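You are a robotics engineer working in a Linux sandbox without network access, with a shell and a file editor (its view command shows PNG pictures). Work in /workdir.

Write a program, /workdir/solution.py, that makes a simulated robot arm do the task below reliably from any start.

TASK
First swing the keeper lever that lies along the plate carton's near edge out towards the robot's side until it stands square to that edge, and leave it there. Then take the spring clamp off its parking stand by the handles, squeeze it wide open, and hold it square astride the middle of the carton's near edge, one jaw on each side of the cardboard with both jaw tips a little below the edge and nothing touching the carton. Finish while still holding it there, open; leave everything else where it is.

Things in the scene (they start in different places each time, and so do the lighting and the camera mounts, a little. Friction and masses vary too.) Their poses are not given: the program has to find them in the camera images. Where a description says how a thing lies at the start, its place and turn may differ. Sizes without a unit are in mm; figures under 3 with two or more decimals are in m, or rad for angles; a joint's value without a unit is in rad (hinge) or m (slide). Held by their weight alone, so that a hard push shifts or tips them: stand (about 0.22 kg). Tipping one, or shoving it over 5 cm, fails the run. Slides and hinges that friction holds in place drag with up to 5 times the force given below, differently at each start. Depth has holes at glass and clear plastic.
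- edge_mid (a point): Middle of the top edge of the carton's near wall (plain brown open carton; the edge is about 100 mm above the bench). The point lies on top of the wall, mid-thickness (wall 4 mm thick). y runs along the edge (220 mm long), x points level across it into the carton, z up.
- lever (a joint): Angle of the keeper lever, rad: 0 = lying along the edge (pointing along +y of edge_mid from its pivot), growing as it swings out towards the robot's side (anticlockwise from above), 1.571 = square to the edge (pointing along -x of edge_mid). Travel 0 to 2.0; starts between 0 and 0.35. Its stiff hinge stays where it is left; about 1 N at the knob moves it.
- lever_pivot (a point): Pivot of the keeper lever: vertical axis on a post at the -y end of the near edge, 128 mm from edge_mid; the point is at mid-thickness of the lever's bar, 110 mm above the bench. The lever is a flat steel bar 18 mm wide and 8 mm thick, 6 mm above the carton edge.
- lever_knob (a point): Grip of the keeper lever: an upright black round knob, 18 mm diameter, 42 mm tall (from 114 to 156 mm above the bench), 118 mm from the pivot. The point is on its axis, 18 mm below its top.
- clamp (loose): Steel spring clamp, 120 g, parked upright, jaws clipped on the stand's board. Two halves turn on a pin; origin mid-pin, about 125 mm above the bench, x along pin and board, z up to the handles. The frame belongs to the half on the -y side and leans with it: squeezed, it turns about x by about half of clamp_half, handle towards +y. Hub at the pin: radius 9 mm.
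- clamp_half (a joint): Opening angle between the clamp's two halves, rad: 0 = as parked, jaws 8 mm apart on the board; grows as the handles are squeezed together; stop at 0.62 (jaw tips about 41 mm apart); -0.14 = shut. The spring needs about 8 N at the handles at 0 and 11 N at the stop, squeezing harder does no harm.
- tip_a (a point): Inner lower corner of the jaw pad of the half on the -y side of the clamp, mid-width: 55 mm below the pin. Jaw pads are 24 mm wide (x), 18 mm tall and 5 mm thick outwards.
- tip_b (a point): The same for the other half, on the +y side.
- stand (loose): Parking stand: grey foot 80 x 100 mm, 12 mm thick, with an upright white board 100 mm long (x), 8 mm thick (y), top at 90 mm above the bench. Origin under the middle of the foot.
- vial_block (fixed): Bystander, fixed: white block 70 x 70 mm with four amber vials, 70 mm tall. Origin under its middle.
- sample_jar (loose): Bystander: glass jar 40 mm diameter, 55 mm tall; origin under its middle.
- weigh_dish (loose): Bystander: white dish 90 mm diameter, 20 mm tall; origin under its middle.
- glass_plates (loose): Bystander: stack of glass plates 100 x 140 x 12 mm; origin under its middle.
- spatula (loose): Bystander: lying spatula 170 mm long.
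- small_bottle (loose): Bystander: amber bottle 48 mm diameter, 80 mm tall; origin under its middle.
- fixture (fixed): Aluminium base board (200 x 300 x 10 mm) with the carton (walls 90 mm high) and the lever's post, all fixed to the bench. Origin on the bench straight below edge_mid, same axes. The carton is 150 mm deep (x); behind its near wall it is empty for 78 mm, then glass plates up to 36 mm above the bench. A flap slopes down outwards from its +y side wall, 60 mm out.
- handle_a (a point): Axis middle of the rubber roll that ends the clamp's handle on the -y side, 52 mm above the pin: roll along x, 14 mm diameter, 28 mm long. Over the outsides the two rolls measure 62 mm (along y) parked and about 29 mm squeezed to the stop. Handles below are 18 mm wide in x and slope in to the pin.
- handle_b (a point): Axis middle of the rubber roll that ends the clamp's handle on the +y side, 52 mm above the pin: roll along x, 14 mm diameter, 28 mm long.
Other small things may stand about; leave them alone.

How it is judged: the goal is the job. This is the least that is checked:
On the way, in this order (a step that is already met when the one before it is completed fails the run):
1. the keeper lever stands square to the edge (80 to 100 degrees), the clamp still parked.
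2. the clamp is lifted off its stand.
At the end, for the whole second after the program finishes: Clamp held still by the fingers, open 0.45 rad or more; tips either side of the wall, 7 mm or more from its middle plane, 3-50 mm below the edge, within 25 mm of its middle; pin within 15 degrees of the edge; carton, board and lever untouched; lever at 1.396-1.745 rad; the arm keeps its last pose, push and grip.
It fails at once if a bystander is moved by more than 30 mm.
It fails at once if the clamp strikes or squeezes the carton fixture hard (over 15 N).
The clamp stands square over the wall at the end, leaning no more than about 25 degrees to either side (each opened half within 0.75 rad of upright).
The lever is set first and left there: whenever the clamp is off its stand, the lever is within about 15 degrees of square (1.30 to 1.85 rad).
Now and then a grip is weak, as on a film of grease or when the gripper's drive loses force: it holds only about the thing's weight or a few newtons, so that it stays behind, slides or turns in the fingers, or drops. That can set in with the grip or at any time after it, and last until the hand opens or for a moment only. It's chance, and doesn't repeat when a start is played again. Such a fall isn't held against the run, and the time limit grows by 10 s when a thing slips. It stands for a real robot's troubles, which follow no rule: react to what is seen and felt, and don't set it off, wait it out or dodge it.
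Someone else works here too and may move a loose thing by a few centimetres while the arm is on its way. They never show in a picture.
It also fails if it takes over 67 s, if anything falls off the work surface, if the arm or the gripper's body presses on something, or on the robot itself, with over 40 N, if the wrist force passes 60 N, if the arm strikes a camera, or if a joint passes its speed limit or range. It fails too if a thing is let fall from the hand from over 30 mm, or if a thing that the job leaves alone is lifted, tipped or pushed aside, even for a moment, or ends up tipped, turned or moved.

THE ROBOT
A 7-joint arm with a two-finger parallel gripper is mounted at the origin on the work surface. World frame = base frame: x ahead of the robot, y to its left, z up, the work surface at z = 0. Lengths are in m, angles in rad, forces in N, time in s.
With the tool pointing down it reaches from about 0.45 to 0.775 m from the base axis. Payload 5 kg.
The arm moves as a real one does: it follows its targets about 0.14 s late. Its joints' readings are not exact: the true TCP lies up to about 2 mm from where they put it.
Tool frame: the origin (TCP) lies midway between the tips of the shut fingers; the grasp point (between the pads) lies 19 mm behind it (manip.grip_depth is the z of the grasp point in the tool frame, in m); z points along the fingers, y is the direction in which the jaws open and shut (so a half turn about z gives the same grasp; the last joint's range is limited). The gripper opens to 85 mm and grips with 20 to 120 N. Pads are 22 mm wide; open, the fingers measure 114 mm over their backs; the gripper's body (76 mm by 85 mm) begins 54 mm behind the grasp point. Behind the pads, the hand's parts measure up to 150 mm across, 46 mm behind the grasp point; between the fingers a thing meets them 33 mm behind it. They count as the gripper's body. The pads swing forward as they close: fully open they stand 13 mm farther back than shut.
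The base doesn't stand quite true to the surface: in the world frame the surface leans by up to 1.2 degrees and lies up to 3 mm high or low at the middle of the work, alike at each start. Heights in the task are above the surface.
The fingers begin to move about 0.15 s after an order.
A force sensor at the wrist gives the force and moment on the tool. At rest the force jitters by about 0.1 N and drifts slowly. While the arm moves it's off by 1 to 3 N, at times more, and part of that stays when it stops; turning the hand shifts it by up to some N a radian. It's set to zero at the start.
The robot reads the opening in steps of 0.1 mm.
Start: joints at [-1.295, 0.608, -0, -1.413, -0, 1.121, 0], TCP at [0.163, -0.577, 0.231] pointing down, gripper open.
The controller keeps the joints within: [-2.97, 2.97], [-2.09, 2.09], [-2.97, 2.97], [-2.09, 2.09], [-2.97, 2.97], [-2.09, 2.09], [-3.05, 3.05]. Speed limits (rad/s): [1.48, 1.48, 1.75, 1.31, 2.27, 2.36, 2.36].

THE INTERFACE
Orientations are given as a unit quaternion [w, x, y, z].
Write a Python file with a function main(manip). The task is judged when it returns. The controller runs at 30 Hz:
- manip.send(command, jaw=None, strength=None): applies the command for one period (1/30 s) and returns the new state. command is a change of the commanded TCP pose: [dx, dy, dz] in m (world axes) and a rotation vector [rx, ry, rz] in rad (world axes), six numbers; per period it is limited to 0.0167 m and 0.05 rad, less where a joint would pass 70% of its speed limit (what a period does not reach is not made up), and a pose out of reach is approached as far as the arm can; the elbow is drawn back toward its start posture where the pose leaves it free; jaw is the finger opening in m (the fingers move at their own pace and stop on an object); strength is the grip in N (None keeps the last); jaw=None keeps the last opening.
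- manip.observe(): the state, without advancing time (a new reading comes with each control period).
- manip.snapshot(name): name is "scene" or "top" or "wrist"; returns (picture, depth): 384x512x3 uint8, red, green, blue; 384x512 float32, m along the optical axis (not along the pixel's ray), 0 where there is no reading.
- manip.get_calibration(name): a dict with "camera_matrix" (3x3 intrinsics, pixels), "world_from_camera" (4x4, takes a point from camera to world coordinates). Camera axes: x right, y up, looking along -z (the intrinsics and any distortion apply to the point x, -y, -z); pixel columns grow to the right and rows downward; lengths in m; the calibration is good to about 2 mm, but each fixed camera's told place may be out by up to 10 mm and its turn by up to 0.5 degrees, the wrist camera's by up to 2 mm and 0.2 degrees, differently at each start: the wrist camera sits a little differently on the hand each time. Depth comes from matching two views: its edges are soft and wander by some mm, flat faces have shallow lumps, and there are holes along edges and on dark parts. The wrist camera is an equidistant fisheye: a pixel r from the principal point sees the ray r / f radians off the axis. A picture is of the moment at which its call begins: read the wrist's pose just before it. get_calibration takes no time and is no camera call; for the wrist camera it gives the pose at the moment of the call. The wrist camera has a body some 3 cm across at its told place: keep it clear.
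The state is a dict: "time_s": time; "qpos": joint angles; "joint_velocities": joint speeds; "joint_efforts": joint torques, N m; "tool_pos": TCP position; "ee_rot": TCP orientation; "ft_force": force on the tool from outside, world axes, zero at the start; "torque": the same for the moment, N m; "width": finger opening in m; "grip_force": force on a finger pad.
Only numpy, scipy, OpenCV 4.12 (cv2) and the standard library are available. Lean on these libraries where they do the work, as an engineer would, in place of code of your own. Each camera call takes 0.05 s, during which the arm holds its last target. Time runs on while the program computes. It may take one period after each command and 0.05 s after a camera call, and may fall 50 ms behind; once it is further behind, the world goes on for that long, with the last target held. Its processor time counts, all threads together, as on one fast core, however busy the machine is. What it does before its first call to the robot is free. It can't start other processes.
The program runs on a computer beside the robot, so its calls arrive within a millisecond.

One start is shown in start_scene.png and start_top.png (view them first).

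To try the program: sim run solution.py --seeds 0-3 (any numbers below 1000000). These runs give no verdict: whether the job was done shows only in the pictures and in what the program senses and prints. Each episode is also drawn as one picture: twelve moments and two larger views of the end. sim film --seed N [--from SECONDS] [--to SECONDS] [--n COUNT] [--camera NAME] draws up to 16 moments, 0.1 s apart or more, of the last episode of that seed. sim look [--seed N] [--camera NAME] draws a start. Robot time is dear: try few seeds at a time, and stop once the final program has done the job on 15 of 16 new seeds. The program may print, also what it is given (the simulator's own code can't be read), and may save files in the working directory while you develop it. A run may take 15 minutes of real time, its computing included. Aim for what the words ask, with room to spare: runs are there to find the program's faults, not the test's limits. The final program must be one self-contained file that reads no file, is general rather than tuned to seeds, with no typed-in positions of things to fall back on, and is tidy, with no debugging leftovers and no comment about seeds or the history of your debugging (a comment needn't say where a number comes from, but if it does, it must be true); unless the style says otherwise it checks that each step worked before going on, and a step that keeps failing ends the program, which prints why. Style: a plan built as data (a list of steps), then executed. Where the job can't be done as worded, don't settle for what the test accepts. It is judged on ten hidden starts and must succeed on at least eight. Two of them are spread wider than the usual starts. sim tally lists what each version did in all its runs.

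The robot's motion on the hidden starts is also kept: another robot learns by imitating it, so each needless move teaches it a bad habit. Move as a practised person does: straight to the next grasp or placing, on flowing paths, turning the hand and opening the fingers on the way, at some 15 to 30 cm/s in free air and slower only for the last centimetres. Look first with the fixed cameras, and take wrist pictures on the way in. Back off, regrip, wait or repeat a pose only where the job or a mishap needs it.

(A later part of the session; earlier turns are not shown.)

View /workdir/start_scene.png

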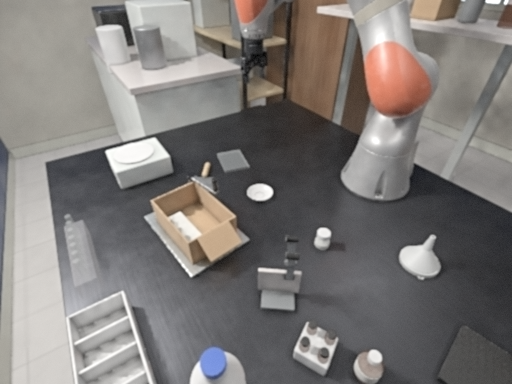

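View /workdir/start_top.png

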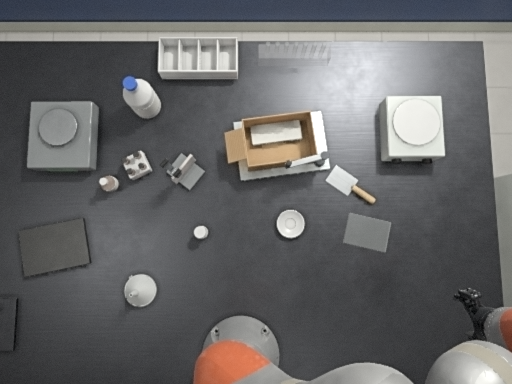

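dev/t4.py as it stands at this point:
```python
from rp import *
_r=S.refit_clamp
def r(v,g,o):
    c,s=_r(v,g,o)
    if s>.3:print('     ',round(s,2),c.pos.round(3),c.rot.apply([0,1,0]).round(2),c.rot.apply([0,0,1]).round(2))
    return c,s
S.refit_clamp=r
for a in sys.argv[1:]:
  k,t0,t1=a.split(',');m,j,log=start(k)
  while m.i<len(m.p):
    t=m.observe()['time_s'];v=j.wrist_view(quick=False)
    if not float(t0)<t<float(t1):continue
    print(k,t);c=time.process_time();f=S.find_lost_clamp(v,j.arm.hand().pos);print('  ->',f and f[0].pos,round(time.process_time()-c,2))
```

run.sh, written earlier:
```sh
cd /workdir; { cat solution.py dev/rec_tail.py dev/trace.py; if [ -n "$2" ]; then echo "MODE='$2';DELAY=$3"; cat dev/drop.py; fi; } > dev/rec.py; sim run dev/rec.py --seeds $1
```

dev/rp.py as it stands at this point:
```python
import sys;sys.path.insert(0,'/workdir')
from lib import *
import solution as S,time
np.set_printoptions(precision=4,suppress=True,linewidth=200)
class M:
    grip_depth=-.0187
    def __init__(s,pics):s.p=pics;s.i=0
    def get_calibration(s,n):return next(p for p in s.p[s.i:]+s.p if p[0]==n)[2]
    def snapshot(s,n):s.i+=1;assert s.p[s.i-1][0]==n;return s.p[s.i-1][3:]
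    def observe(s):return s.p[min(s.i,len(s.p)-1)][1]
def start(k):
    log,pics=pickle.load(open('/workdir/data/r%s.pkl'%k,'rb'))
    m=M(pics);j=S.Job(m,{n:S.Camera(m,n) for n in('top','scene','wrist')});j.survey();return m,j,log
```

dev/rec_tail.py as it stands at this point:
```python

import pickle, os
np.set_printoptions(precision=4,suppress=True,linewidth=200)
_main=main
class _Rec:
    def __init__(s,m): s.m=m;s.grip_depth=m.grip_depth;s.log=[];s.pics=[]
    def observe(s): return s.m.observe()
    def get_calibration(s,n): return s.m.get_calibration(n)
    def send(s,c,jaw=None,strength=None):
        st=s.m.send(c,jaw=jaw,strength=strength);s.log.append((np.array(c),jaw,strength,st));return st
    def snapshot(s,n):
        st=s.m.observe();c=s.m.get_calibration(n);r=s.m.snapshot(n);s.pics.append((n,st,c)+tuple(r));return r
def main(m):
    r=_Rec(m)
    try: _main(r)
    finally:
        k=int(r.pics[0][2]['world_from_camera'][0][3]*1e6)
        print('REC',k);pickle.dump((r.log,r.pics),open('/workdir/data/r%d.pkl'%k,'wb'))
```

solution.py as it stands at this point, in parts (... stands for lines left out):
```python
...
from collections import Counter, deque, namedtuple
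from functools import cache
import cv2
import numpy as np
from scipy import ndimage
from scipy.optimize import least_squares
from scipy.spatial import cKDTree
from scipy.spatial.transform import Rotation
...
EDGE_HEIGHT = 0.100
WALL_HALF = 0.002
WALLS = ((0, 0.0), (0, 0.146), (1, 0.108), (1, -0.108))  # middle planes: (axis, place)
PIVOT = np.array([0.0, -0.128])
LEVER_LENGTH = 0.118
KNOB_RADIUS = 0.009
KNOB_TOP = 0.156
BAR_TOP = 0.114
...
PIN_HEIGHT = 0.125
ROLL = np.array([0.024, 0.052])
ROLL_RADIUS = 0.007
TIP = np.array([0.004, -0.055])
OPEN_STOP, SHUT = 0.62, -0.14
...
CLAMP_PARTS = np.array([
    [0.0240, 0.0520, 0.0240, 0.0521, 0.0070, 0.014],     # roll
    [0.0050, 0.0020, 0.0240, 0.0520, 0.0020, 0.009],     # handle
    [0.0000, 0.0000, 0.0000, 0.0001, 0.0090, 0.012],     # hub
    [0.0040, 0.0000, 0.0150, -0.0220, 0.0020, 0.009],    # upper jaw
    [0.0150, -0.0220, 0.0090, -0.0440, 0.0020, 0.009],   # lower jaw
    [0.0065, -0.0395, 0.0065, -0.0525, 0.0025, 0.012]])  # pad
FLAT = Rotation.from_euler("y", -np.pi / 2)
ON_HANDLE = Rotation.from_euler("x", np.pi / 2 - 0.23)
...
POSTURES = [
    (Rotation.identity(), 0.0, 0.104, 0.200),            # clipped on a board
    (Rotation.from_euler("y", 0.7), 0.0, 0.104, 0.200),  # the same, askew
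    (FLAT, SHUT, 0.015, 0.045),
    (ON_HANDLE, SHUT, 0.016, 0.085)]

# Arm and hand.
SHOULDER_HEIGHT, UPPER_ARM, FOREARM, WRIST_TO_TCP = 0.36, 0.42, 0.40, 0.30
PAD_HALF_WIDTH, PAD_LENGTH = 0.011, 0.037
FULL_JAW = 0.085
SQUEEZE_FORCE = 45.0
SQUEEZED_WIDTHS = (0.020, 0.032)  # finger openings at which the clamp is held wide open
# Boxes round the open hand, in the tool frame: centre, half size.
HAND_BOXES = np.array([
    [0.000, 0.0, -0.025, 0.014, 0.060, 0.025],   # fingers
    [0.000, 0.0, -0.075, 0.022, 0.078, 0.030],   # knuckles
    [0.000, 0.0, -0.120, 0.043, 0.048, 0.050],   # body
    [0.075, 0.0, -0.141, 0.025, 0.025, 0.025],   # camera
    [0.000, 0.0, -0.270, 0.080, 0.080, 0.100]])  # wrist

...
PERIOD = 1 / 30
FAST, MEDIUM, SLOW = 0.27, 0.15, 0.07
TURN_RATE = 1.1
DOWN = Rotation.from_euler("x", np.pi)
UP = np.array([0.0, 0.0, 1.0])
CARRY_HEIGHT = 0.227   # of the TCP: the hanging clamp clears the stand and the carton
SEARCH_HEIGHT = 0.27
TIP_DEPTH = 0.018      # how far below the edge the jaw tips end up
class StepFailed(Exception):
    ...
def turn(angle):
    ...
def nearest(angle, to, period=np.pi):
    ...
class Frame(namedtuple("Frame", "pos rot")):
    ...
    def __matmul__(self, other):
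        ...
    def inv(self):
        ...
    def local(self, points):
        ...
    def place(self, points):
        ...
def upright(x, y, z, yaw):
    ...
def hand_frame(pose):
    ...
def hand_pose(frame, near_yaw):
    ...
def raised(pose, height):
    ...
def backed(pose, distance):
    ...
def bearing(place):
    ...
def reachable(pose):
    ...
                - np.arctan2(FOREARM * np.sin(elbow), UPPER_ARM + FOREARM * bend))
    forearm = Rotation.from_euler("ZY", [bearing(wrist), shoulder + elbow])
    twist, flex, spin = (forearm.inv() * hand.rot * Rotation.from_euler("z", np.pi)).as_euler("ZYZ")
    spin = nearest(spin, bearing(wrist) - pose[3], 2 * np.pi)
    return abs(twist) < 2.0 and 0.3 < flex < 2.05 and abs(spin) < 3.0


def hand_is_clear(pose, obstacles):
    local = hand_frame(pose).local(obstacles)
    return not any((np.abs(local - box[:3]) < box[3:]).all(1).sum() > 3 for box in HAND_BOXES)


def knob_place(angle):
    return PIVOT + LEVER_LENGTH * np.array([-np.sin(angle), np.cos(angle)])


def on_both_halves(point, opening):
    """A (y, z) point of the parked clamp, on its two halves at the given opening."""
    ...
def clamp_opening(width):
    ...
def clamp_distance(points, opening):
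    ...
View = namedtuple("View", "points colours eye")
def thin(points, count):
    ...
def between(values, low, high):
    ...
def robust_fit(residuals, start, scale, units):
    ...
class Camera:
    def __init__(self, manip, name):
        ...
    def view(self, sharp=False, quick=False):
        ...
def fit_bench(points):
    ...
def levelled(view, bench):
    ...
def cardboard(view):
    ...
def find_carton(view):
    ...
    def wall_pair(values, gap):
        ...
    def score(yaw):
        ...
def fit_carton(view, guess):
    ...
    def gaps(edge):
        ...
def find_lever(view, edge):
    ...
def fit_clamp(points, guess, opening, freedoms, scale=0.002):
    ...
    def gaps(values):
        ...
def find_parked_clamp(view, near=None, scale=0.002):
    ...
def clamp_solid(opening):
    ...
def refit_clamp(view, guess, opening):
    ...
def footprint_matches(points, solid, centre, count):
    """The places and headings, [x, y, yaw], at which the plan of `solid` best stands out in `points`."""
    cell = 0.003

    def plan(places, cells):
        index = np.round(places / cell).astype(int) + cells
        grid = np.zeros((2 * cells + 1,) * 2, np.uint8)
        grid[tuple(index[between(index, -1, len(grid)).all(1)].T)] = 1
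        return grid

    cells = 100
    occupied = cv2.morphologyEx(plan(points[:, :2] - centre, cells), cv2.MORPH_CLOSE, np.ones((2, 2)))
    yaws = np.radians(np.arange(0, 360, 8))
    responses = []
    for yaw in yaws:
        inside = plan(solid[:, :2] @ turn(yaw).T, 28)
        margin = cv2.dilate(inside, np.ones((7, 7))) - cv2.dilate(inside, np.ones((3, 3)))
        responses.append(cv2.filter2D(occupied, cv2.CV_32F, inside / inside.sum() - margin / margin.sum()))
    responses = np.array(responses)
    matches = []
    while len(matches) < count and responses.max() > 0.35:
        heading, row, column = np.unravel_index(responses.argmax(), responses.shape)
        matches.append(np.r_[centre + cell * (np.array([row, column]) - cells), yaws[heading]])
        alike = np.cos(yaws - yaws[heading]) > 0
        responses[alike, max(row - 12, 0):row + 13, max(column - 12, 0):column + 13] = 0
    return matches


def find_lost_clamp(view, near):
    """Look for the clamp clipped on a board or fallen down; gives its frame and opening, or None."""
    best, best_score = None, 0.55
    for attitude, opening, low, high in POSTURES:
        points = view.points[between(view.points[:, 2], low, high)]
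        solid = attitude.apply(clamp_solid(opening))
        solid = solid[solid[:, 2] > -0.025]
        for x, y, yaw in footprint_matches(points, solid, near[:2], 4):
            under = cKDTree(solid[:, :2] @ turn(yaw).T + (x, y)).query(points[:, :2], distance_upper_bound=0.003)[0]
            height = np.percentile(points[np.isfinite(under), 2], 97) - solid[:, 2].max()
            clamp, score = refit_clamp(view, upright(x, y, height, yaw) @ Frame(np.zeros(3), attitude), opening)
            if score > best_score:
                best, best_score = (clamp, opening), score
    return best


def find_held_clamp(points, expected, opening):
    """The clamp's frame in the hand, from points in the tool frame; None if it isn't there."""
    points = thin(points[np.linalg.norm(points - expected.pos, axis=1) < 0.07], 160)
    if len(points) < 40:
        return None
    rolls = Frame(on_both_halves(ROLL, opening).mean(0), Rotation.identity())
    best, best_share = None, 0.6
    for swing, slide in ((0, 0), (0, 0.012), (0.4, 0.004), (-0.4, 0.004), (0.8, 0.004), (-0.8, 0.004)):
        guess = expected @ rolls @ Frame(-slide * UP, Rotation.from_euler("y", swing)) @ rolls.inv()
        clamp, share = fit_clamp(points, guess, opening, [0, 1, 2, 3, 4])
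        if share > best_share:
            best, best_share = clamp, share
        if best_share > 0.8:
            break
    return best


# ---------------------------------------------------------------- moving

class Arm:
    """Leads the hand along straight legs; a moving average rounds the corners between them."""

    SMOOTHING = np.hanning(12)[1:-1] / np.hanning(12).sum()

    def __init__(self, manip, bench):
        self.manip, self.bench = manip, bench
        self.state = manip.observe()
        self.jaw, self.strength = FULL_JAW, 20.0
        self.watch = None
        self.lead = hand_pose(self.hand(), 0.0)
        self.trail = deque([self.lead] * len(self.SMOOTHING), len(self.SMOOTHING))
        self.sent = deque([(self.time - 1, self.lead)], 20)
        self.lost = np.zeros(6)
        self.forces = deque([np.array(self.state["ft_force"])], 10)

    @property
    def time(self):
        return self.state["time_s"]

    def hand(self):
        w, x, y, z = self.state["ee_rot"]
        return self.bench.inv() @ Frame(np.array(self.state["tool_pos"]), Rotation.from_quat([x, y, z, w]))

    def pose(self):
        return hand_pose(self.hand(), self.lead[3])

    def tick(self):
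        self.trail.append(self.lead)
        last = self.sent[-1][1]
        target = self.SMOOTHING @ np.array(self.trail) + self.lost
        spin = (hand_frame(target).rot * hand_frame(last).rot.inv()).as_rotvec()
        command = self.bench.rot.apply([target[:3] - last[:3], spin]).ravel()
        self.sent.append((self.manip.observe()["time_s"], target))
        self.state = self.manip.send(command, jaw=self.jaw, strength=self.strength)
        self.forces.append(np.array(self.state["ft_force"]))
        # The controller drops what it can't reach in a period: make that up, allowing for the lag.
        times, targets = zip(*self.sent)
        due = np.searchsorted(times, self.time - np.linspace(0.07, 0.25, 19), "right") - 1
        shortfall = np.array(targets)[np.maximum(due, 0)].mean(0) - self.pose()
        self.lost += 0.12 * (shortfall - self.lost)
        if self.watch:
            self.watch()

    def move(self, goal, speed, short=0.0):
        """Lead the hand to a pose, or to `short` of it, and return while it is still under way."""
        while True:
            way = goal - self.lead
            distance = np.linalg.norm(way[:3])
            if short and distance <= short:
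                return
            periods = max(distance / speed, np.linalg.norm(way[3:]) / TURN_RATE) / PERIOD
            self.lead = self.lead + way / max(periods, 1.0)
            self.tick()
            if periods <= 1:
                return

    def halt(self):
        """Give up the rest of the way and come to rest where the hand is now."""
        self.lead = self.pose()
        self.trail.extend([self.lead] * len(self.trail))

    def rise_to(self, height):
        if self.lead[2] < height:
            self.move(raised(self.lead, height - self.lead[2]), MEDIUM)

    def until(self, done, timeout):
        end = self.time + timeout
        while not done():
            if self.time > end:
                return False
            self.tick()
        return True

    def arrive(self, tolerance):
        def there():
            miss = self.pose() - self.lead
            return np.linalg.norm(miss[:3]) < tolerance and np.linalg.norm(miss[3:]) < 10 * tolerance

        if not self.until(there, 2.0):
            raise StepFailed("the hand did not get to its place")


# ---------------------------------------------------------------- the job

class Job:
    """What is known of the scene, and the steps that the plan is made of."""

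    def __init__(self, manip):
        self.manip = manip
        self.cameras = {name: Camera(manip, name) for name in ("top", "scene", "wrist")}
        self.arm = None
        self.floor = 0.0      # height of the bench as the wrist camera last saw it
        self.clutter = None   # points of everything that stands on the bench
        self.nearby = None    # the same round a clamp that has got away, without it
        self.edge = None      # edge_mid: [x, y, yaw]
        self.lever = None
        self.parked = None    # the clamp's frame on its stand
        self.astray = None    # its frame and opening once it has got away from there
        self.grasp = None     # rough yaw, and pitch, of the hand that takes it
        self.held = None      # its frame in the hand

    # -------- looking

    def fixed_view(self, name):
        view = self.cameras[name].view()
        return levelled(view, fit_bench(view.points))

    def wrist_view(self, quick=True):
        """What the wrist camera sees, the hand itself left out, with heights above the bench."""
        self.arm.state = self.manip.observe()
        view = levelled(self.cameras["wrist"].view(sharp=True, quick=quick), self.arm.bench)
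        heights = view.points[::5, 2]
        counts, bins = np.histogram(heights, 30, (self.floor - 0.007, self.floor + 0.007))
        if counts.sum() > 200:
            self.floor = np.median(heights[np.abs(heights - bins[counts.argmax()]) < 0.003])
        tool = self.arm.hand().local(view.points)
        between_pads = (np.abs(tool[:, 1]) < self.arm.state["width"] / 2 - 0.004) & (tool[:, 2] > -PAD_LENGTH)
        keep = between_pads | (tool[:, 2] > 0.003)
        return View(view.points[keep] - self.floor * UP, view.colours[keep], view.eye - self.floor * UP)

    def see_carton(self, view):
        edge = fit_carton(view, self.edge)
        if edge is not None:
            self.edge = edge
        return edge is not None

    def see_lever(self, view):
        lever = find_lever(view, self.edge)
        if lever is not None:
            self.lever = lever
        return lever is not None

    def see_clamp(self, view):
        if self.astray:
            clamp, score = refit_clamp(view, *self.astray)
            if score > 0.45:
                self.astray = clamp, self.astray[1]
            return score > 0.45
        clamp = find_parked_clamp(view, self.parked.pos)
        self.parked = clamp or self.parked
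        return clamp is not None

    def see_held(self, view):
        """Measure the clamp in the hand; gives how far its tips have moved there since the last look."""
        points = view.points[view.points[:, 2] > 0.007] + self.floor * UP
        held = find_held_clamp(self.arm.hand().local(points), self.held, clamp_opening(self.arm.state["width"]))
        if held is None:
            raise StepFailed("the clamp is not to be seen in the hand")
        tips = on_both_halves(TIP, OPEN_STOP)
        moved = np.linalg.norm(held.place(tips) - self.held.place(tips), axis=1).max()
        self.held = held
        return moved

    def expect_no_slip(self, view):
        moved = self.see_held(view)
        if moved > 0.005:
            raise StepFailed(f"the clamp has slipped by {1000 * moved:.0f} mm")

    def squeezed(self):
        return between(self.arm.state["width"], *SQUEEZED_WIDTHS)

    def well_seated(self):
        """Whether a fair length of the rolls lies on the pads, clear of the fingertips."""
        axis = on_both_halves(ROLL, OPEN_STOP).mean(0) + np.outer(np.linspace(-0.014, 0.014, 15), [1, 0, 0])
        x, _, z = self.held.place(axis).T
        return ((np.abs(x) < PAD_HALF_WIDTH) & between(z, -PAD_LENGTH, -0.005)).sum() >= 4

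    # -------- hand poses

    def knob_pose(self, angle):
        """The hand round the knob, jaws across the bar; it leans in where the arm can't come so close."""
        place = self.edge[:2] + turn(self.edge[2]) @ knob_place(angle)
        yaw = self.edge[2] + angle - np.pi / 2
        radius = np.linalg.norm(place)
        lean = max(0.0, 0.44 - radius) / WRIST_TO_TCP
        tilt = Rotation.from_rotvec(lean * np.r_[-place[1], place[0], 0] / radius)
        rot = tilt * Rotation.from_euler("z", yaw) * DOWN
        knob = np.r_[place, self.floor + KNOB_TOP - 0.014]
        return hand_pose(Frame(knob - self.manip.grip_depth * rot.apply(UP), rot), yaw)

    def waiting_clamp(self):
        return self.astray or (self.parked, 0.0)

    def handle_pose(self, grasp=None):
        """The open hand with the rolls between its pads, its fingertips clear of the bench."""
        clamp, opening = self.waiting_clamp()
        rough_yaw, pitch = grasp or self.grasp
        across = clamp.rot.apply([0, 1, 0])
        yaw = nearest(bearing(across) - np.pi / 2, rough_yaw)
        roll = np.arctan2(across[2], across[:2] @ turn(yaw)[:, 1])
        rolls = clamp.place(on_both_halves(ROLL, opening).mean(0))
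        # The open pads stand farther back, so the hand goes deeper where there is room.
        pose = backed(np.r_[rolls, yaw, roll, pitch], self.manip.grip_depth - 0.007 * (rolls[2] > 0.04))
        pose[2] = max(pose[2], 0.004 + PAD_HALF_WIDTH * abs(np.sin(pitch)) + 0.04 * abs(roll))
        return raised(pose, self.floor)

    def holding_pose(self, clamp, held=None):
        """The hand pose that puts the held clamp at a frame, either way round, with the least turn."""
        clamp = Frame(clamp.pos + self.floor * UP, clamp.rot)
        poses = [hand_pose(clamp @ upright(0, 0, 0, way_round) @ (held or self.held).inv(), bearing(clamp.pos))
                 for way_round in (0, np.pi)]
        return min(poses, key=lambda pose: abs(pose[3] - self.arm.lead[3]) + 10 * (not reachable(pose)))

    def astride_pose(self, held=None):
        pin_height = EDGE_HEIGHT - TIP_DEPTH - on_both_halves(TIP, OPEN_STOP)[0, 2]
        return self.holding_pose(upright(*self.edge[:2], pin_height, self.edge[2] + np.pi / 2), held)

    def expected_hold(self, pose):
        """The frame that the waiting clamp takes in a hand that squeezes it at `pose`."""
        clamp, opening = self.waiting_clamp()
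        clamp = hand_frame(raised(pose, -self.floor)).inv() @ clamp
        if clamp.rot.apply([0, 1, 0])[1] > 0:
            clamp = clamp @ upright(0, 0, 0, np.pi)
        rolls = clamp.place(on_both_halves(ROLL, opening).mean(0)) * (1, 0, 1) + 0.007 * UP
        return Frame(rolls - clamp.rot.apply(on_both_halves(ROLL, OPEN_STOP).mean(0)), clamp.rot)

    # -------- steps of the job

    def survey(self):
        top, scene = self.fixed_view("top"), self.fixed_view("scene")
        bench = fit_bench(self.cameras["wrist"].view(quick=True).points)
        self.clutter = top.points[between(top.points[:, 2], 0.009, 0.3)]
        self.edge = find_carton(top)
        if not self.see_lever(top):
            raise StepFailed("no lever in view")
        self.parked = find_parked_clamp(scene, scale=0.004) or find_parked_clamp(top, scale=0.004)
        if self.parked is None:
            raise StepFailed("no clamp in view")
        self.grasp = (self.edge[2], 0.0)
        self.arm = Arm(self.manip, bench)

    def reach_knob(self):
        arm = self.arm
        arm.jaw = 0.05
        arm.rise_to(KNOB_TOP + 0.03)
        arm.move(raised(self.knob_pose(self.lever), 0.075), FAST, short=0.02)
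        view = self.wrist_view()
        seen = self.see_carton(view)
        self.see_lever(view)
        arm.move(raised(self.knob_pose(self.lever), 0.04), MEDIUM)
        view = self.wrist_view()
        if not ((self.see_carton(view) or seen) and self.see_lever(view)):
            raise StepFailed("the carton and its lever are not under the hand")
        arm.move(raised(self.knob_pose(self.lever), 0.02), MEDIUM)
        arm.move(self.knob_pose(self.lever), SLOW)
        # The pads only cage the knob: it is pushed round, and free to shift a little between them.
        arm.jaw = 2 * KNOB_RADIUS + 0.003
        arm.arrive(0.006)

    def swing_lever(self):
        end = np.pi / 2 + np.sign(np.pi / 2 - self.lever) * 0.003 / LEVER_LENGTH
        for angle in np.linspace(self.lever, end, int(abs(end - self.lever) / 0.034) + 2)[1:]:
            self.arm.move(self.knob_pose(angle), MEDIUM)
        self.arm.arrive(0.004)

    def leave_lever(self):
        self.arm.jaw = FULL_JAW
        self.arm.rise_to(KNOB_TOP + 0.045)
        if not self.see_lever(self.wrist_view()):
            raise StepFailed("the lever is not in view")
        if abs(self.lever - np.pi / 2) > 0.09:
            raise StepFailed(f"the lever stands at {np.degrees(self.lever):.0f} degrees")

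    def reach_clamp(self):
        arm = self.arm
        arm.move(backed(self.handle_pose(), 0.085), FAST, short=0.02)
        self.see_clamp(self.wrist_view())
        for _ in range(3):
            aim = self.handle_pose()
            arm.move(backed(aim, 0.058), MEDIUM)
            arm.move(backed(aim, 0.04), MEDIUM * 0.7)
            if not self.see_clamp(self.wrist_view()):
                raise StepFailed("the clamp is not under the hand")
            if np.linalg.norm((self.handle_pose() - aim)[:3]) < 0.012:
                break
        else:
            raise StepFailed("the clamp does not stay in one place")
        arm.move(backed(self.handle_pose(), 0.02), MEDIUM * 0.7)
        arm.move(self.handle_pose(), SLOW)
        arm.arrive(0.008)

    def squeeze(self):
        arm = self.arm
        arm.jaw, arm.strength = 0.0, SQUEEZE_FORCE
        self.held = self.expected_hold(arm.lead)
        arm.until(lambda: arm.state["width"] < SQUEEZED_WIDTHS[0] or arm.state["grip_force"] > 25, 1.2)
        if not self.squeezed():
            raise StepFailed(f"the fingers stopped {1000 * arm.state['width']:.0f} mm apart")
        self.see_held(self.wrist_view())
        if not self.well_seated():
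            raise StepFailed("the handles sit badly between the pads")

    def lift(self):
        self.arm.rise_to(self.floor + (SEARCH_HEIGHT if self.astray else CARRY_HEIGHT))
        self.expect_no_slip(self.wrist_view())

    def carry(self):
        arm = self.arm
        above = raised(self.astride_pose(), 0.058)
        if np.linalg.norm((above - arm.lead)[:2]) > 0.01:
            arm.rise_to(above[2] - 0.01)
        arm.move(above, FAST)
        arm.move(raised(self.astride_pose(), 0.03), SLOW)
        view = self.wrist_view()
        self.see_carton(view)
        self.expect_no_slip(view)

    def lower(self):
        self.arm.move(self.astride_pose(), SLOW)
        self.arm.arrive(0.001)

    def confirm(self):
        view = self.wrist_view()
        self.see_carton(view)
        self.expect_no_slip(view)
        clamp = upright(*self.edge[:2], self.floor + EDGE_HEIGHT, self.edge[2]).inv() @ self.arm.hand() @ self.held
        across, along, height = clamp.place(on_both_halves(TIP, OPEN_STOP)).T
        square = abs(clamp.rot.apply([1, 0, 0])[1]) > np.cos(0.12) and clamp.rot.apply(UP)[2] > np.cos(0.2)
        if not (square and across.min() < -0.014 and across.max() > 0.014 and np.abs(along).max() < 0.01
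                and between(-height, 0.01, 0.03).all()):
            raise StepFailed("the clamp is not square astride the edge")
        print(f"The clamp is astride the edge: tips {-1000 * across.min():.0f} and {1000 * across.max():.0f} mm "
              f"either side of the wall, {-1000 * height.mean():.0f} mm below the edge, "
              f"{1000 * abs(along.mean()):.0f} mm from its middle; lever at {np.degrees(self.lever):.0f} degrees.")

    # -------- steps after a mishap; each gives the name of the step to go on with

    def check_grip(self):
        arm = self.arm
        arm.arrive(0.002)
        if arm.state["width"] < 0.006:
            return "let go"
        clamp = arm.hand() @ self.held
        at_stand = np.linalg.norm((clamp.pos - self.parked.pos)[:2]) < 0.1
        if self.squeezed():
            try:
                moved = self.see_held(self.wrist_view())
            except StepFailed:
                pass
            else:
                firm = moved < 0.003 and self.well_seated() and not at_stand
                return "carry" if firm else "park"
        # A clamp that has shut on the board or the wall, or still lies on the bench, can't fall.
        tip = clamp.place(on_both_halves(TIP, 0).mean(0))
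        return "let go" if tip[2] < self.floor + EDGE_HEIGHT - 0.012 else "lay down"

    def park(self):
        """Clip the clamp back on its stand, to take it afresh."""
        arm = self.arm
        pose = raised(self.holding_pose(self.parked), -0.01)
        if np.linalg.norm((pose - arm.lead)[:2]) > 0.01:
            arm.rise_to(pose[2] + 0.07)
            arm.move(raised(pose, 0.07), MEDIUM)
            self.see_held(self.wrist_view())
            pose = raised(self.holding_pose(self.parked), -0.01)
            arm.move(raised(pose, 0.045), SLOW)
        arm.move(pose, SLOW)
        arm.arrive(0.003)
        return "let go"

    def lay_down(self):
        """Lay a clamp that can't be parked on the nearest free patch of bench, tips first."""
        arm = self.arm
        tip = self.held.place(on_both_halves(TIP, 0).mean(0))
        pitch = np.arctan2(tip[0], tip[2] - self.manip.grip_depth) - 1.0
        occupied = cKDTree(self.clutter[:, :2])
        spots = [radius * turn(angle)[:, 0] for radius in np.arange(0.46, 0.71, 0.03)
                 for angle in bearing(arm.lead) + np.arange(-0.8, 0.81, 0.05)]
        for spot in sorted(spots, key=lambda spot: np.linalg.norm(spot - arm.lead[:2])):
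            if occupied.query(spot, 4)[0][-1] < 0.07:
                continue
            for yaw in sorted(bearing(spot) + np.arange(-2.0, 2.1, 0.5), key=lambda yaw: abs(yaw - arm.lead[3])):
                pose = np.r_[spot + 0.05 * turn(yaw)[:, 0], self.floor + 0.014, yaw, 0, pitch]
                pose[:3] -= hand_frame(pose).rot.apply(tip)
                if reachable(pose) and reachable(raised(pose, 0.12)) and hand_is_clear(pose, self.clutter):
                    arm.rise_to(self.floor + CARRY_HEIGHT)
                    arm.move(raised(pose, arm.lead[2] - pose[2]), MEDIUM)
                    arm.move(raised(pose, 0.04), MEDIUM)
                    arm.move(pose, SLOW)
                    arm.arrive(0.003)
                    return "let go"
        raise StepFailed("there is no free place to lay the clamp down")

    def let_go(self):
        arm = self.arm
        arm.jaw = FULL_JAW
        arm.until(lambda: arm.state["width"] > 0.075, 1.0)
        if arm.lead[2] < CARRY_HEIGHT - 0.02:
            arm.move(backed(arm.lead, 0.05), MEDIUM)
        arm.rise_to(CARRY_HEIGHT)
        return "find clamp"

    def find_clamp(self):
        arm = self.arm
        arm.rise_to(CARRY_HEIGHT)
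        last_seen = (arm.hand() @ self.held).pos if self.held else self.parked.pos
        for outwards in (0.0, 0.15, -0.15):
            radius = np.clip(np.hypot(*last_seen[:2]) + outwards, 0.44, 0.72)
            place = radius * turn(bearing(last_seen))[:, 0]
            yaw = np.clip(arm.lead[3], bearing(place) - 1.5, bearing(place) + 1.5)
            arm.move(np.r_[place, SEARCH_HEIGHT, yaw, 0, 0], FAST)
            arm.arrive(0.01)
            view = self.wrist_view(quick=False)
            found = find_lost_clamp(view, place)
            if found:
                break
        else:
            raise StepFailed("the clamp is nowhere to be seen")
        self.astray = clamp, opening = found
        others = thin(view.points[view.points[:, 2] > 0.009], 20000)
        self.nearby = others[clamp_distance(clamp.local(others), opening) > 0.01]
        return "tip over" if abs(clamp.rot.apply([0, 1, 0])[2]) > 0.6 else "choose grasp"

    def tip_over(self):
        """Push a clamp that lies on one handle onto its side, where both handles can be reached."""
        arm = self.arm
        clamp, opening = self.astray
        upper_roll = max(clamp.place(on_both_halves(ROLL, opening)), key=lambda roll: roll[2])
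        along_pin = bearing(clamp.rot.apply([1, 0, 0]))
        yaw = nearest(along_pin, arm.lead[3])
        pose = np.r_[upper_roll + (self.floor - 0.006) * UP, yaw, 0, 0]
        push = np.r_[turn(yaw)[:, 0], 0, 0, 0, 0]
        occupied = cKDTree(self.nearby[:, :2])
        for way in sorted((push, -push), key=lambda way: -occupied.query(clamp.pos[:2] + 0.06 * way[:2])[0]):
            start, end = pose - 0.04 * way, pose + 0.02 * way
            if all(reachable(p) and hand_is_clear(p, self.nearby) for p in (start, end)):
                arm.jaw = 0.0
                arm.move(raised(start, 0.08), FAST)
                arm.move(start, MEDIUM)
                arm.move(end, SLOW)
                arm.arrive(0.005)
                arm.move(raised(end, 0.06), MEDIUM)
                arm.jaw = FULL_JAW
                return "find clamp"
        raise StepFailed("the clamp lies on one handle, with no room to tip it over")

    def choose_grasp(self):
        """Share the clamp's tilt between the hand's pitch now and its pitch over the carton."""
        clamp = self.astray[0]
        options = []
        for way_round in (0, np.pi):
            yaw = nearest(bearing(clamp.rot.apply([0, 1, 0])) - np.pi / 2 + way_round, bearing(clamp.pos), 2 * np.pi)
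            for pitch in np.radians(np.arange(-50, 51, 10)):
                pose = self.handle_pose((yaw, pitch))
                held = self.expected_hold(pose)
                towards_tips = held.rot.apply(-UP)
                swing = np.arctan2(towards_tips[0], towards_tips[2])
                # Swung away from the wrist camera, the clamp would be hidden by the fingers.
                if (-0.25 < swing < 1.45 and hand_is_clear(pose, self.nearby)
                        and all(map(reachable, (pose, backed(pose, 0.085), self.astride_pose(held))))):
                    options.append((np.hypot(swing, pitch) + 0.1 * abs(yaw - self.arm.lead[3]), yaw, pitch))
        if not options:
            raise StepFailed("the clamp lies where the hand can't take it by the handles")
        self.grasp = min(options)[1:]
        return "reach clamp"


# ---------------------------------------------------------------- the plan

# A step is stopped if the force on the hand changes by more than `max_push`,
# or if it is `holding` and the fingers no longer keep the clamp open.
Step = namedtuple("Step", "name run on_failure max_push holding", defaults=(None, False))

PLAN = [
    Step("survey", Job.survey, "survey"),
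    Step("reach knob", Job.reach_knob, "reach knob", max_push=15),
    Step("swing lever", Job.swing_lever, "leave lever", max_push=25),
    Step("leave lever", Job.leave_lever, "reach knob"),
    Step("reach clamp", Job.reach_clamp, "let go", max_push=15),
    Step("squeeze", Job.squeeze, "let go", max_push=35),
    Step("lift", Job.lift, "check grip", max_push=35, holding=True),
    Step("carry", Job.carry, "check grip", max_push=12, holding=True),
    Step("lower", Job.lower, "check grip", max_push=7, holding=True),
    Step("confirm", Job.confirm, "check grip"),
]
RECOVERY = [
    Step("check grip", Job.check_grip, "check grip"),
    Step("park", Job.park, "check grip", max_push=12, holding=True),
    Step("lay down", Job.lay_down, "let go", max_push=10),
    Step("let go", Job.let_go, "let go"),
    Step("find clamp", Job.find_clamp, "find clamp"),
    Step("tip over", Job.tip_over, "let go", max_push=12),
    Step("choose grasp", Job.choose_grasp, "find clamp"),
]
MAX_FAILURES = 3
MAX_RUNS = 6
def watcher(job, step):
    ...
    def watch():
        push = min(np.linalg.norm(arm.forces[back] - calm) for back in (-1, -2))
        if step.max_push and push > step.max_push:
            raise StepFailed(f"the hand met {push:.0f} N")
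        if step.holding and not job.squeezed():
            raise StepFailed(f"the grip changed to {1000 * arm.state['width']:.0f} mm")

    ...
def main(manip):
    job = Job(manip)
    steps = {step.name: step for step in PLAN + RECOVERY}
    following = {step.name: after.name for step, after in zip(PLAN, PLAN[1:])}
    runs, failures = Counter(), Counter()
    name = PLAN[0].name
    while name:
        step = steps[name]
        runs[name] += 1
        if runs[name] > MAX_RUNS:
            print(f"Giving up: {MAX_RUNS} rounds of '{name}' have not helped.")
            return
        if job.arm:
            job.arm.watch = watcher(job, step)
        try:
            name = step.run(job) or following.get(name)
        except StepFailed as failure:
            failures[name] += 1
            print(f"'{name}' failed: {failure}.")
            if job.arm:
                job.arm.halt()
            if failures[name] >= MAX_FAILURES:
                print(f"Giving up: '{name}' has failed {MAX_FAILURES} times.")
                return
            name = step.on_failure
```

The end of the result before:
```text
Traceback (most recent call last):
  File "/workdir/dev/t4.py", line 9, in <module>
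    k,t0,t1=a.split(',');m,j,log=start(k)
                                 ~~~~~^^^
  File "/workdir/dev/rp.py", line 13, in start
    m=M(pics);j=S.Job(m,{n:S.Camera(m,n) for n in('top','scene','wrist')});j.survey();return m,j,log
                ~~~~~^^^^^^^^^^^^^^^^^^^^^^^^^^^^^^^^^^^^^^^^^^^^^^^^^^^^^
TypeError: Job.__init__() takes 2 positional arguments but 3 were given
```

```bash
cd /workdir/dev; sed -i "s/S.Job(m,{n:S.Camera(m,n) for n in('top','scene','wrist')})/S.Job(m)/" rp.py t1.py; export OMP_NUM_THREADS=1 OPENBLAS_NUM_THREADS=1; python3 t4.py 367526,16,23 363938,16,21.5 363938,8,9.5
```

```text
367526 17.325
      0.81 [0.51  0.078 0.022] [0.04 0.23 0.97] [ 0.19 -0.96  0.22]
  -> [0.5098 0.0785 0.0224] 1.82
367526 21.9667
      0.32 [0.235 0.323 0.02 ] [ 0.84 -0.3   0.44] [0.18 0.94 0.31]
      0.36 [0.502 0.098 0.018] [ 0.91 -0.42 -0.03] [ 0.39  0.87 -0.31]
      0.88 [0.491 0.073 0.023] [0.07 0.22 0.97] [-0.41 -0.88  0.23]
      0.88 [0.491 0.073 0.022] [0.08 0.22 0.97] [-0.41 -0.88  0.23]
      0.4 [ 0.651 -0.076  0.004] [0.15 0.05 0.99] [ 0.24 -0.97  0.02]
  -> [0.4906 0.073  0.0227] 2.18
367526 22.8833
      0.31 [0.234 0.321 0.02 ] [ 0.75 -0.35  0.56] [0.24 0.93 0.27]
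      0.38 [0.504 0.099 0.017] [ 0.91 -0.4  -0.09] [ 0.36  0.88 -0.31]
      0.91 [0.491 0.073 0.023] [0.06 0.22 0.97] [-0.41 -0.89  0.22]
  -> [0.4912 0.0729 0.0227] 2.12
363938 17.7833
      0.31 [0.808 0.325 0.138] [-0.57 -0.7   0.43] [-0.01  0.53  0.85]
      0.91 [0.532 0.06  0.013] [-0.82  0.57  0.01] [-0.57 -0.82  0.03]
      0.5 [0.557 0.096 0.01 ] [ 0.86 -0.47  0.2 ] [ 0.5   0.86 -0.12]
      0.3 [ 0.608 -0.096  0.026] [0.1  0.99 0.04] [-0.99  0.11 -0.04]
  -> [0.532  0.06   0.0127] 2.11
363938 18.95
      0.34 [0.82  0.32  0.143] [-0.65  0.76 -0.07] [-0.08  0.02  1.  ]
      0.89 [0.534 0.062 0.012] [-0.83  0.56  0.02] [-0.56 -0.83  0.03]
      0.48 [0.559 0.098 0.011] [ 0.87 -0.48  0.13] [ 0.49  0.86 -0.1 ]
  -> [0.5338 0.0621 0.0124] 2.1
363938 20.7
      0.98 [0.532 0.062 0.012] [-0.82  0.57 -0.01] [-0.57 -0.82  0.02]
      0.49 [0.557 0.1   0.009] [ 0.82 -0.54 -0.21] [ 0.54  0.84 -0.08]
  -> [0.5316 0.0623 0.0118] 1.79
363938 21.25
      0.95 [0.533 0.062 0.012] [-0.83  0.56  0.02] [-0.56 -0.83  0.02]
      0.46 [0.556 0.098 0.01 ] [ 0.85 -0.52 -0.02] [ 0.52  0.85 -0.04]
      0.33 [ 0.558 -0.011  0.06 ] [0.07 0.52 0.85] [ 0.99  0.07 -0.12]
  -> [0.533  0.062  0.0117] 1.87
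363938 8.4833
      0.81 [0.625 0.26  0.124] [ 0.02 -1.   -0.01] [ 0.01 -0.01  1.  ]
      0.82 [0.625 0.26  0.124] [-0.02  1.    0.01] [ 0.01 -0.01  1.  ]
      0.3 [0.631 0.271 0.132] [-0.01  0.96  0.27] [-0.02 -0.27  0.96]
      0.81 [0.628 0.26  0.124] [0.04 1.   0.01] [ 0.04 -0.01  1.  ]
  -> [0.6247 0.2599 0.1235] 1.91
363938 8.9667
      0.9 [0.626 0.26  0.124] [ 0.   -1.   -0.01] [ 0.   -0.01  1.  ]
      0.9 [0.626 0.26  0.124] [-0.    1.    0.01] [ 0.   -0.01  1.  ]
      0.92 [0.626 0.257 0.124] [ 0.03 -1.    0.02] [0.   0.02 1.  ]
      0.91 [0.626 0.26  0.124] [ 0.   -1.   -0.01] [ 0.   -0.01  1.  ]
      0.38 [0.574 0.37  0.031] [ 0.61  0.79 -0.04] [-0.79  0.61  0.03]
      0.31 [0.576 0.346 0.029] [-0.99 -0.1   0.01] [ 0.1  -0.99 -0.07]
  -> [0.626  0.2568 0.1236] 1.98
```

```bash
cd /workdir; python3 - <<'E'
s=open('solution.py').read()
def rep(a,b):
    global s
    assert a in s,a
    s=s.replace(a,b)
def cut(a,b,new):
    global s
    i=s.index(a);j=s.index(b,i);s=s[:i]+new+s[j:]
rep('''"""The places and headings, [x, y, yaw], at which the plan of `solid` best stands out in `points`."""''','''"""Where the plan of `solid` best stands out in `points`, as (likeness, x, y, yaw)."""''')
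rep("cells = 100","cells = 85")
rep("np.arange(0, 360, 8)","np.arange(0, 360, 10)")
rep("matches.append(np.r_[centre + cell * (np.array([row, column]) - cells), yaws[heading]])","matches.append((responses.max(), *(centre + cell * (np.array([row, column]) - cells)), yaws[heading]))")
cut('''    best, best_score = None, 0.55''','def find_held_clamp','''    candidates = []
    for attitude, opening, low, high in POSTURES:
        points = view.points[between(view.points[:, 2], low, high)]
        solid = attitude.apply(clamp_solid(opening))
        solid = solid[solid[:, 2] > -0.025]
        for likeness, x, y, yaw in footprint_matches(points, solid, near[:2], 4):
            plan = cKDTree(solid[:, :2] @ turn(yaw).T + (x, y))
            under = np.isfinite(plan.query(points[:, :2], distance_upper_bound=0.004)[0])
            height = np.percentile(points[under, 2], 97) - solid[:, 2].max()
            candidates.append((likeness, upright(x, y, height, yaw) @ Frame(np.zeros(3), attitude), opening))
    best, best_score = None, 0.58
    for _, guess, opening in sorted(candidates, key=lambda candidate: -candidate[0]):
        clamp, score = refit_clamp(view, guess, opening)
        if score > best_score:
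            best, best_score = (clamp, opening), score
        if best_score > 0.78:
            break
    return best


''')
cut("# Boxes round the open hand","# Motion.",'''PINCH_JAW = 0.042  # finger opening on the way to the clamp's hub

''')
rep("SQUEEZE_FORCE = 45.0\n","PINCH_FORCE, SQUEEZE_FORCE = 20.0, 45.0\n")
rep("SQUEEZED_WIDTHS = (0.020, 0.032)  # finger openings at which the clamp is held wide open\nPINCH_JAW = 0.042  # finger opening on the way to the clamp's hub\n",
"PINCH_JAW = 0.042          # finger opening on the way to the clamp's hub\nSQUEEZED = (0.020, 0.032)  # finger openings at which the clamp is held wide open\nHELD = (0.006, 0.080)      # and at which it is in the hand at all\n")
s=s.replace("SQUEEZED_WIDTHS","SQUEEZED")
cut("def hand_is_clear","def knob_place",'''def hand_is_clear(pose, obstacles, jaw=FULL_JAW):
    boxes = np.array([  # in the tool frame: centre, half size
        [0.000, 0, -0.025, 0.014, 0.018 + jaw / 2, 0.025],  # fingers
        [0.000, 0, -0.075, 0.022, 0.061 + jaw / 5, 0.028],  # knuckles
        [0.000, 0, -0.120, 0.043, 0.048, 0.050],            # body
        [0.075, 0, -0.141, 0.025, 0.025, 0.025],            # camera
        [0.000, 0, -0.270, 0.080, 0.080, 0.100]])           # wrist
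    local = hand_frame(pose).local(obstacles)
    return not any((np.abs(local - box[:3]) < box[3:]).all(1).sum() > 3 for box in boxes)


''')
rep("FULL_JAW, 20.0","FULL_JAW, PINCH_FORCE")
rep('''        """Give up the rest of the way and come to rest where the hand is now."""''','''        """Stop pushing: stay where the hand is now."""''')
rep('''    def arrive(self''','''    def pause(self, seconds):
        self.until(lambda: False, seconds)

    def arrive(self''')
rep('''            if job.arm:
                job.arm.halt()
''','')
rep('''step.max_push:
''','''step.max_push:
            arm.halt()
''')
rep('''        if step.holding and not job.squeezed():''','''        if step.widths and not between(arm.state["width"], *step.widths):''')
rep('''# or if it is `holding` and the fingers no longer keep the clamp open.
Step = namedtuple("Step", "name run on_failure max_push holding", defaults=(None, False))''','''# or if the finger opening leaves the range `widths`.
Step = namedtuple("Step", "name run on_failure max_push widths", defaults=(None, None))''')
s=s.replace("holding=True","widths=SQUEEZED")
rep('''    Step("lay down", Job.lay_down, "let go", max_push=10),''','''    Step("lay down", Job.lay_down, "let go", max_push=10, widths=HELD),''')
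rep('''    Step("tip over", Job.tip_over, "let go", max_push=12),
    Step("choose grasp", Job.choose_grasp, "find clamp"),
''','''    Step("choose grasp", Job.choose_grasp, "find clamp"),
    Step("pinch hub", Job.pinch_hub, "let go", max_push=25),
    Step("shift clamp", Job.shift_clamp, "let go", max_push=25, widths=HELD),
''')
rep('''        arm.arrive(0.002)
        if arm.state["width"] < 0.006:
''','''        arm.pause(0.3)
        arm.until(lambda: arm.state["grip_force"] > 25 or arm.state["width"] < HELD[0], 0.8)
        if arm.state["width"] < HELD[0]:
''')
cut("    def lay_down","    def let_go",'''    def lay_down(self):
        """Lay a clamp that can't be parked on a free patch of bench, tips first."""
        tip = self.held.place(on_both_halves(TIP, 0).mean(0))
        pitch = np.arctan2(tip[0], tip[2] - self.manip.grip_depth) - 1.0
        for spot, heading in self.free_patches():
            pose = np.r_[spot + 0.05 * turn(heading)[:, 0], self.floor + 0.014, heading, 0, pitch]
            pose[:3] -= hand_frame(pose).rot.apply(tip)
            if self.set_down(pose, FULL_JAW):
                return "let go"
        raise StepFailed("there is no free place to lay the clamp down")

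''')
rep('''    # -------- steps of the job
''','''    def free_patches(self):
        """Places and headings, nearest first, at which a lying clamp could be taken by the handles."""
        here = self.arm.lead
        occupied = cKDTree(self.clutter[:, :2])
        spots = [radius * turn(angle)[:, 0] for radius in np.arange(0.44, 0.72, 0.03)
                 for angle in bearing(here) + np.arange(-0.9, 0.91, 0.05)]
        for spot in sorted(spots, key=lambda spot: np.linalg.norm(spot - here[:2])):
            if occupied.query(spot, 4)[0][-1] > 0.075:
                for heading in sorted(bearing(spot) + np.arange(-2, 2.1, 0.5), key=lambda yaw: abs(yaw - here[3])):
                    regrasp = np.r_[spot - 0.04 * turn(heading)[:, 0], 0.005, heading, 0, -0.6]
                    if reachable(regrasp) and hand_is_clear(regrasp, self.clutter, FULL_JAW + 0.03):
                        yield spot, heading

    def set_down(self, pose, jaw):
        """Bring what is held down to a pose, if the arm can get there."""
        arm = self.arm
        above = raised(pose, CARRY_HEIGHT - pose[2])
        if not (reachable(pose) and reachable(above) and hand_is_clear(raised(pose, 0.003), self.clutter, jaw)):
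            return False
        arm.rise_to(CARRY_HEIGHT)
        arm.move(above, MEDIUM)
        arm.move(raised(pose, 0.03), MEDIUM)
        arm.move(pose, SLOW)
        arm.arrive(0.002)
        return True

    # -------- steps of the job
''')
rep('''        arm.jaw = FULL_JAW
        arm.until(lambda: arm.state["width"] > 0.075, 1.0)
        if arm.lead[2] < CARRY_HEIGHT - 0.02:
            arm.move(backed(arm.lead, 0.05), MEDIUM)
        arm.rise_to(CARRY_HEIGHT)
''','''        arm.jaw = self.release_jaw
        if arm.lead[2] < CARRY_HEIGHT - 0.02:
            arm.until(lambda: arm.state["width"] > self.release_jaw - 0.006, 1.0)
            arm.move(backed(arm.lead, 0.06), MEDIUM)
        arm.rise_to(CARRY_HEIGHT)
        arm.jaw = self.release_jaw = FULL_JAW
''')
rep('''        self.held = None      # its frame in the hand
''','''        self.held = None      # its frame in the hand
        self.release_jaw = FULL_JAW
''')
rep('''        arm.rise_to(CARRY_HEIGHT)
        last_seen = (arm.hand() @ self.held).pos if self.held else self.parked.pos
''','''        last_seen = arm.lead[:2]
''')
rep("np.hypot(*last_seen[:2])","np.hypot(*last_seen)")
cut('''        return "tip over" if''',"    def choose_grasp",'''        return "choose grasp"

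''')
rep("view.points[:, 2] > 0.009], 20000","view.points[:, 2] > 0.008], 20000")
rep('''        options = []
        for way_round''','''        if self.lies_on_handle():
            return "pinch hub"
        options = []
        for way_round''')
rep('''            raise StepFailed("the clamp lies where the hand can't take it by the handles")
        self.grasp = min(options)[1:]
        return "reach clamp"
''','''            return "pinch hub"
        self.grasp = min(options)[1:]
        return "reach clamp"

    def pinch_hub(self):
        """Take a lying clamp by its middle, where its handles can't be squeezed as it lies."""
        arm = self.arm
        if self.astray[1] != SHUT or not (reachable(self.hub_pose())
                                          and hand_is_clear(self.hub_pose(), self.nearby, PINCH_JAW)):
            raise StepFailed("the clamp is where the hand can't take it")
        arm.jaw = self.release_jaw = PINCH_JAW
        arm.move(raised(self.hub_pose(), 0.14), FAST)
        arm.move(raised(self.hub_pose(), 0.07), MEDIUM)
        self.see_clamp(self.wrist_view())
        arm.move(raised(self.hub_pose(), 0.04), MEDIUM)
        arm.move(self.hub_pose(), SLOW)
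        arm.arrive(0.003)
        arm.jaw, arm.strength = 0.0, PINCH_FORCE
        if not arm.until(lambda: arm.state["grip_force"] > PINCH_FORCE / 2, 1.0) or arm.state["width"] < HELD[0]:
            raise StepFailed("the fingers did not close on the hub")
        return "shift clamp"

    def shift_clamp(self):
        """Put the pinched clamp on a free patch; tilted if it lay on a handle, so that it settles flat."""
        tips_ahead = np.cos(bearing(self.astray[0].rot.apply(-UP)) - self.arm.lead[3]) > 0
        height, rolls = (0.024, (0.7, -0.7)) if self.lies_on_handle() else (0.007, (0.0,))
        for spot, heading in self.free_patches():
            yaw = nearest(heading + np.pi * (not tips_ahead), bearing(spot), 2 * np.pi)
            for roll in rolls:
                if self.set_down(np.r_[spot, self.floor + height, yaw, roll, 0], PINCH_JAW):
                    return "let go"
        raise StepFailed("there is no free place for the clamp")
''')
rep('''    def holding_pose''','''    def hub_pose(self):
        """The hand straight above the lying clamp, jaws across its length, the hub between the pads."""
        clamp = self.astray[0]
        yaw = nearest(bearing(clamp.rot.apply(UP)), bearing(clamp.pos))
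        return np.r_[clamp.pos[:2], self.floor + max(clamp.pos[2] - 0.011, 0.004), yaw, 0, 0]

    def holding_pose''')
rep('''    def well_seated''','''    def lies_on_handle(self):
        return abs(self.astray[0].rot.apply([0, 1, 0])[2]) > 0.5

    def well_seated''')
open('solution.py','w').write(s)
E
cd dev;  python3 t4.py 367526,16,23 363938,16,21.5 | grep -e '->'; cd ..
sed -i "s/print('REC',k)/import time;print('REC',k,time.process_time(),time.thread_time(),cv2.getNumThreads(),os.environ.get('OPENBLAS_NUM_THREADS'))/" dev/rec_tail.py
bash dev/run.sh 13-14 drop 1.0
```

```text
  -> [0.5098 0.0785 0.0224] 1.72
  -> [0.4913 0.0743 0.0237] 1.97
  -> [0.4912 0.073  0.0226] 2.02
  -> [0.5319 0.06   0.0127] 1.88
  -> [0.5337 0.062  0.0125] 1.79
  -> [0.5327 0.0625 0.0118] 1.41
  -> [0.533  0.062  0.0117] 1.93
seed 13: stopped at 15.89 s: the arm or the gripper's body pressed on something with over 40 N (gripper body/arm wrist3 on lever_c2) (15.89 s, 1.61 s of it while the program computed)
  peaks (forces smoothed over 0.04 s; joint_speed as a share of its limit): {'wrist_N': 46.98, 'joint_speed': 0.7}
  printed:
     . survey       0.15 [ 0.165 -0.574  0.238 -1.295 -0.011 -0.011] w0.085 
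     . reach knob   3.62 [ 0.57  -0.058  0.127 -1.644 -0.    -0.   ] w0.039 
     . swing lever  5.48 [ 0.445 -0.162  0.122 -0.118 -0.    -0.001] w0.021 
     . leave lever  6.07 [ 0.444 -0.165  0.159 -0.087 -0.     0.   ] w0.082 
     . reach clamp  8.87 [ 0.372  0.265  0.155  0.448 -0.     0.   ] w0.085 clamp [0.372 0.266 0.124] y [-0.43  0.9   0.  ] z [0. 0. 1.]
     . squeeze      9.48 [ 0.372  0.265  0.148  0.449 -0.     0.   ] w0.026 held [ 0.    -0.001  0.039] [0.04 0.01 0.  ]
     . lift         10.07 [ 0.372  0.266  0.185  0.449 -0.    -0.   ] w0.026 held [ 0.    -0.001  0.039] [0.04 0.01 0.  ]
     . carry        10.70 [ 0.422  0.188  0.226  0.698 -0.009 -0.001] w0.037 held [ 0.    -0.001  0.039] [0.04 0.01 0.  ]
    'carry' failed: the grip changed to 37 mm.
     . check grip   11.70 [ 0.465  0.122  0.227  0.91  -0.017 -0.003] w0.004 held [ 0.    -0.001  0.039] [0.04 0.01 0.  ]
     . let go       11.73 [ 0.465  0.122  0.227  0.91  -0.017 -0.003] w0.001 held [ 0.    -0.001  0.039] [0.04 0.01 0.  ]
     . find clamp   13.19 [ 0.465  0.122  0.262  0.91  -0.004 -0.001] w0.085 clamp [0.509 0.    0.012] y [-0.88  0.47 -0.02] z [-0.47 -0.88  0.01]
     . choose grasp 13.19 [ 0.465  0.122  0.262  0.91  -0.004 -0.001] w0.085 [-0.11  0.  ]
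     . pinch hub    13.19 [ 0.465  0.122  0.262  0.91  -0.004 -0.001] w0.085 held [ 0.    -0.001  0.039] [0.04 0.01 0.  ]
    'pinch hub' failed: the clamp is where the hand can't take it.
     . let go       13.19 [ 0.465  0.122  0.262  0.91  -0.004 -0.001] w0.085 held [ 0.    -0.001  0.039] [0.04 0.01 0.  ]
     . find clamp   13.94 [ 0.465  0.122  0.269  0.91  -0.001 -0.   ] w0.085 clamp [ 0.509 -0.     0.012] y [-0.87  0.49 -0.03] z [-0.49 -0.87  0.02]
     . choose grasp 13.94 [ 0.465  0.122  0.269  0.91  -0.001 -0.   ] w0.085 [ 1.06 -0.7 ]
    REC 367526 4.557347428 4.557467819 1 1
seed 14: ran (22.55 s, 6.4 s of it while the program computed)
  peaks (forces smoothed over 0.04 s; joint_speed as a share of its limit): {'wrist_N': 3.2, 'joint_speed': 0.7}
  printed:
     . survey       0.15 [ 0.166 -0.574  0.238 -1.295 -0.015 -0.012] w0.085 
     . reach knob   3.05 [ 0.497 -0.192  0.126 -1.15  -0.     0.   ] w0.039 
     . swing lever  4.75 [ 0.429 -0.321  0.121  0.18  -0.    -0.001] w0.021 
     . leave lever  5.37 [ 0.43  -0.324  0.162  0.21  -0.    -0.   ] w0.085 
     . reach clamp  8.83 [ 0.626  0.257  0.151  0.02  -0.     0.   ] w0.085 clamp [0.626 0.257 0.124] y [-0.02  1.    0.  ] z [0. 0. 1.]
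     . squeeze      9.45 [ 0.626  0.257  0.144  0.02  -0.     0.   ] w0.026 held [ 0.001 -0.001  0.039] [ 0.03  0.01 -0.  ]
     . lift         10.03 [ 0.626  0.257  0.181  0.02   0.    -0.   ] w0.026 held [ 0.    -0.001  0.039] [0.03 0.02 0.  ]
     . carry        10.67 [ 0.605  0.167  0.222 -0.274 -0.007 -0.003] w0.037 held [ 0.    -0.001  0.039] [0.03 0.02 0.  ]
    'carry' failed: the grip changed to 37 mm.
     . check grip   11.67 [ 0.586  0.091  0.222 -0.523 -0.012 -0.007] w0.004 held [ 0.    -0.001  0.039] [0.03 0.02 0.  ]
     . let go       11.70 [ 0.586  0.091  0.222 -0.523 -0.012 -0.007] w0.001 held [ 0.    -0.001  0.039] [0.03 0.02 0.  ]
     . find clamp   18.77 [ 0.447  0.07   0.27  -0.523  0.    -0.   ] w0.085 clamp [0.465 0.08  0.022] y [ 0.22 -0.    0.98] z [-0.97  0.03  0.22]
     . choose grasp 18.77 [ 0.447  0.07   0.27  -0.523  0.    -0.   ] w0.085 [0.21 0.  ]
     . pinch hub    18.77 [ 0.447  0.07   0.27  -0.523  0.    -0.   ] w0.085 held [ 0.    -0.001  0.039] [0.03 0.02 0.  ]
    'pinch hub' failed: the clamp is where the hand can't take it.
     . let go       18.77 [ 0.447  0.07   0.27  -0.523  0.    -0.   ] w0.085 held [ 0.    -0.001  0.039] [0.03 0.02 0.  ]
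     . find clamp   20.05 [ 0.442  0.069  0.27  -0.523  0.    -0.   ] w0.085 clamp [0.464 0.08  0.022] y [0.23 0.01 0.97] z [-0.97  0.04  0.23]
     . choose grasp 20.05 [ 0.442  0.069  0.27  -0.523  0.    -0.   ] w0.085 [0.21 0.  ]
     . pinch hub    20.05 [ 0.442  0.069  0.27  -0.523  0.    -0.   ] w0.085 held [ 0.    -0.001  0.039] [0.03 0.02 0.  ]
    'pinch hub' failed: the clamp is where the hand can't take it.
     . let go       20.05 [ 0.442  0.069  0.27  -0.523  0.    -0.   ] w0.085 held [ 0.    -0.001  0.039] [0.03 0.02 0.  ]
     . find clamp   21.19 [ 0.441  0.069  0.27  -0.523  0.    -0.   ] w0.085 clamp [0.465 0.08  0.022] y [ 0.22 -0.01  0.97] z [-0.97  0.01  0.22]
     . choose grasp 21.19 [ 0.441  0.069  0.27  -0.523  0.    -0.   ] w0.085 [0.21 0.  ]
     . pinch hub    21.19 [ 0.441  0.069  0.27  -0.523  0.    -0.   ] w0.085 held [ 0.    -0.001  0.039] [0.03 0.02 0.  ]
    'pinch hub' failed: the clamp is where the hand can't take it.
    Giving up: 'pinch hub' has failed 3 times.
    REC 363938 8.823183324 8.823894327 1 1
seed 13 drawn, picture: /workdir/pics/film_32_13.png
seed 14 drawn, picture: /workdir/pics/film_32_14.png
2 run
```

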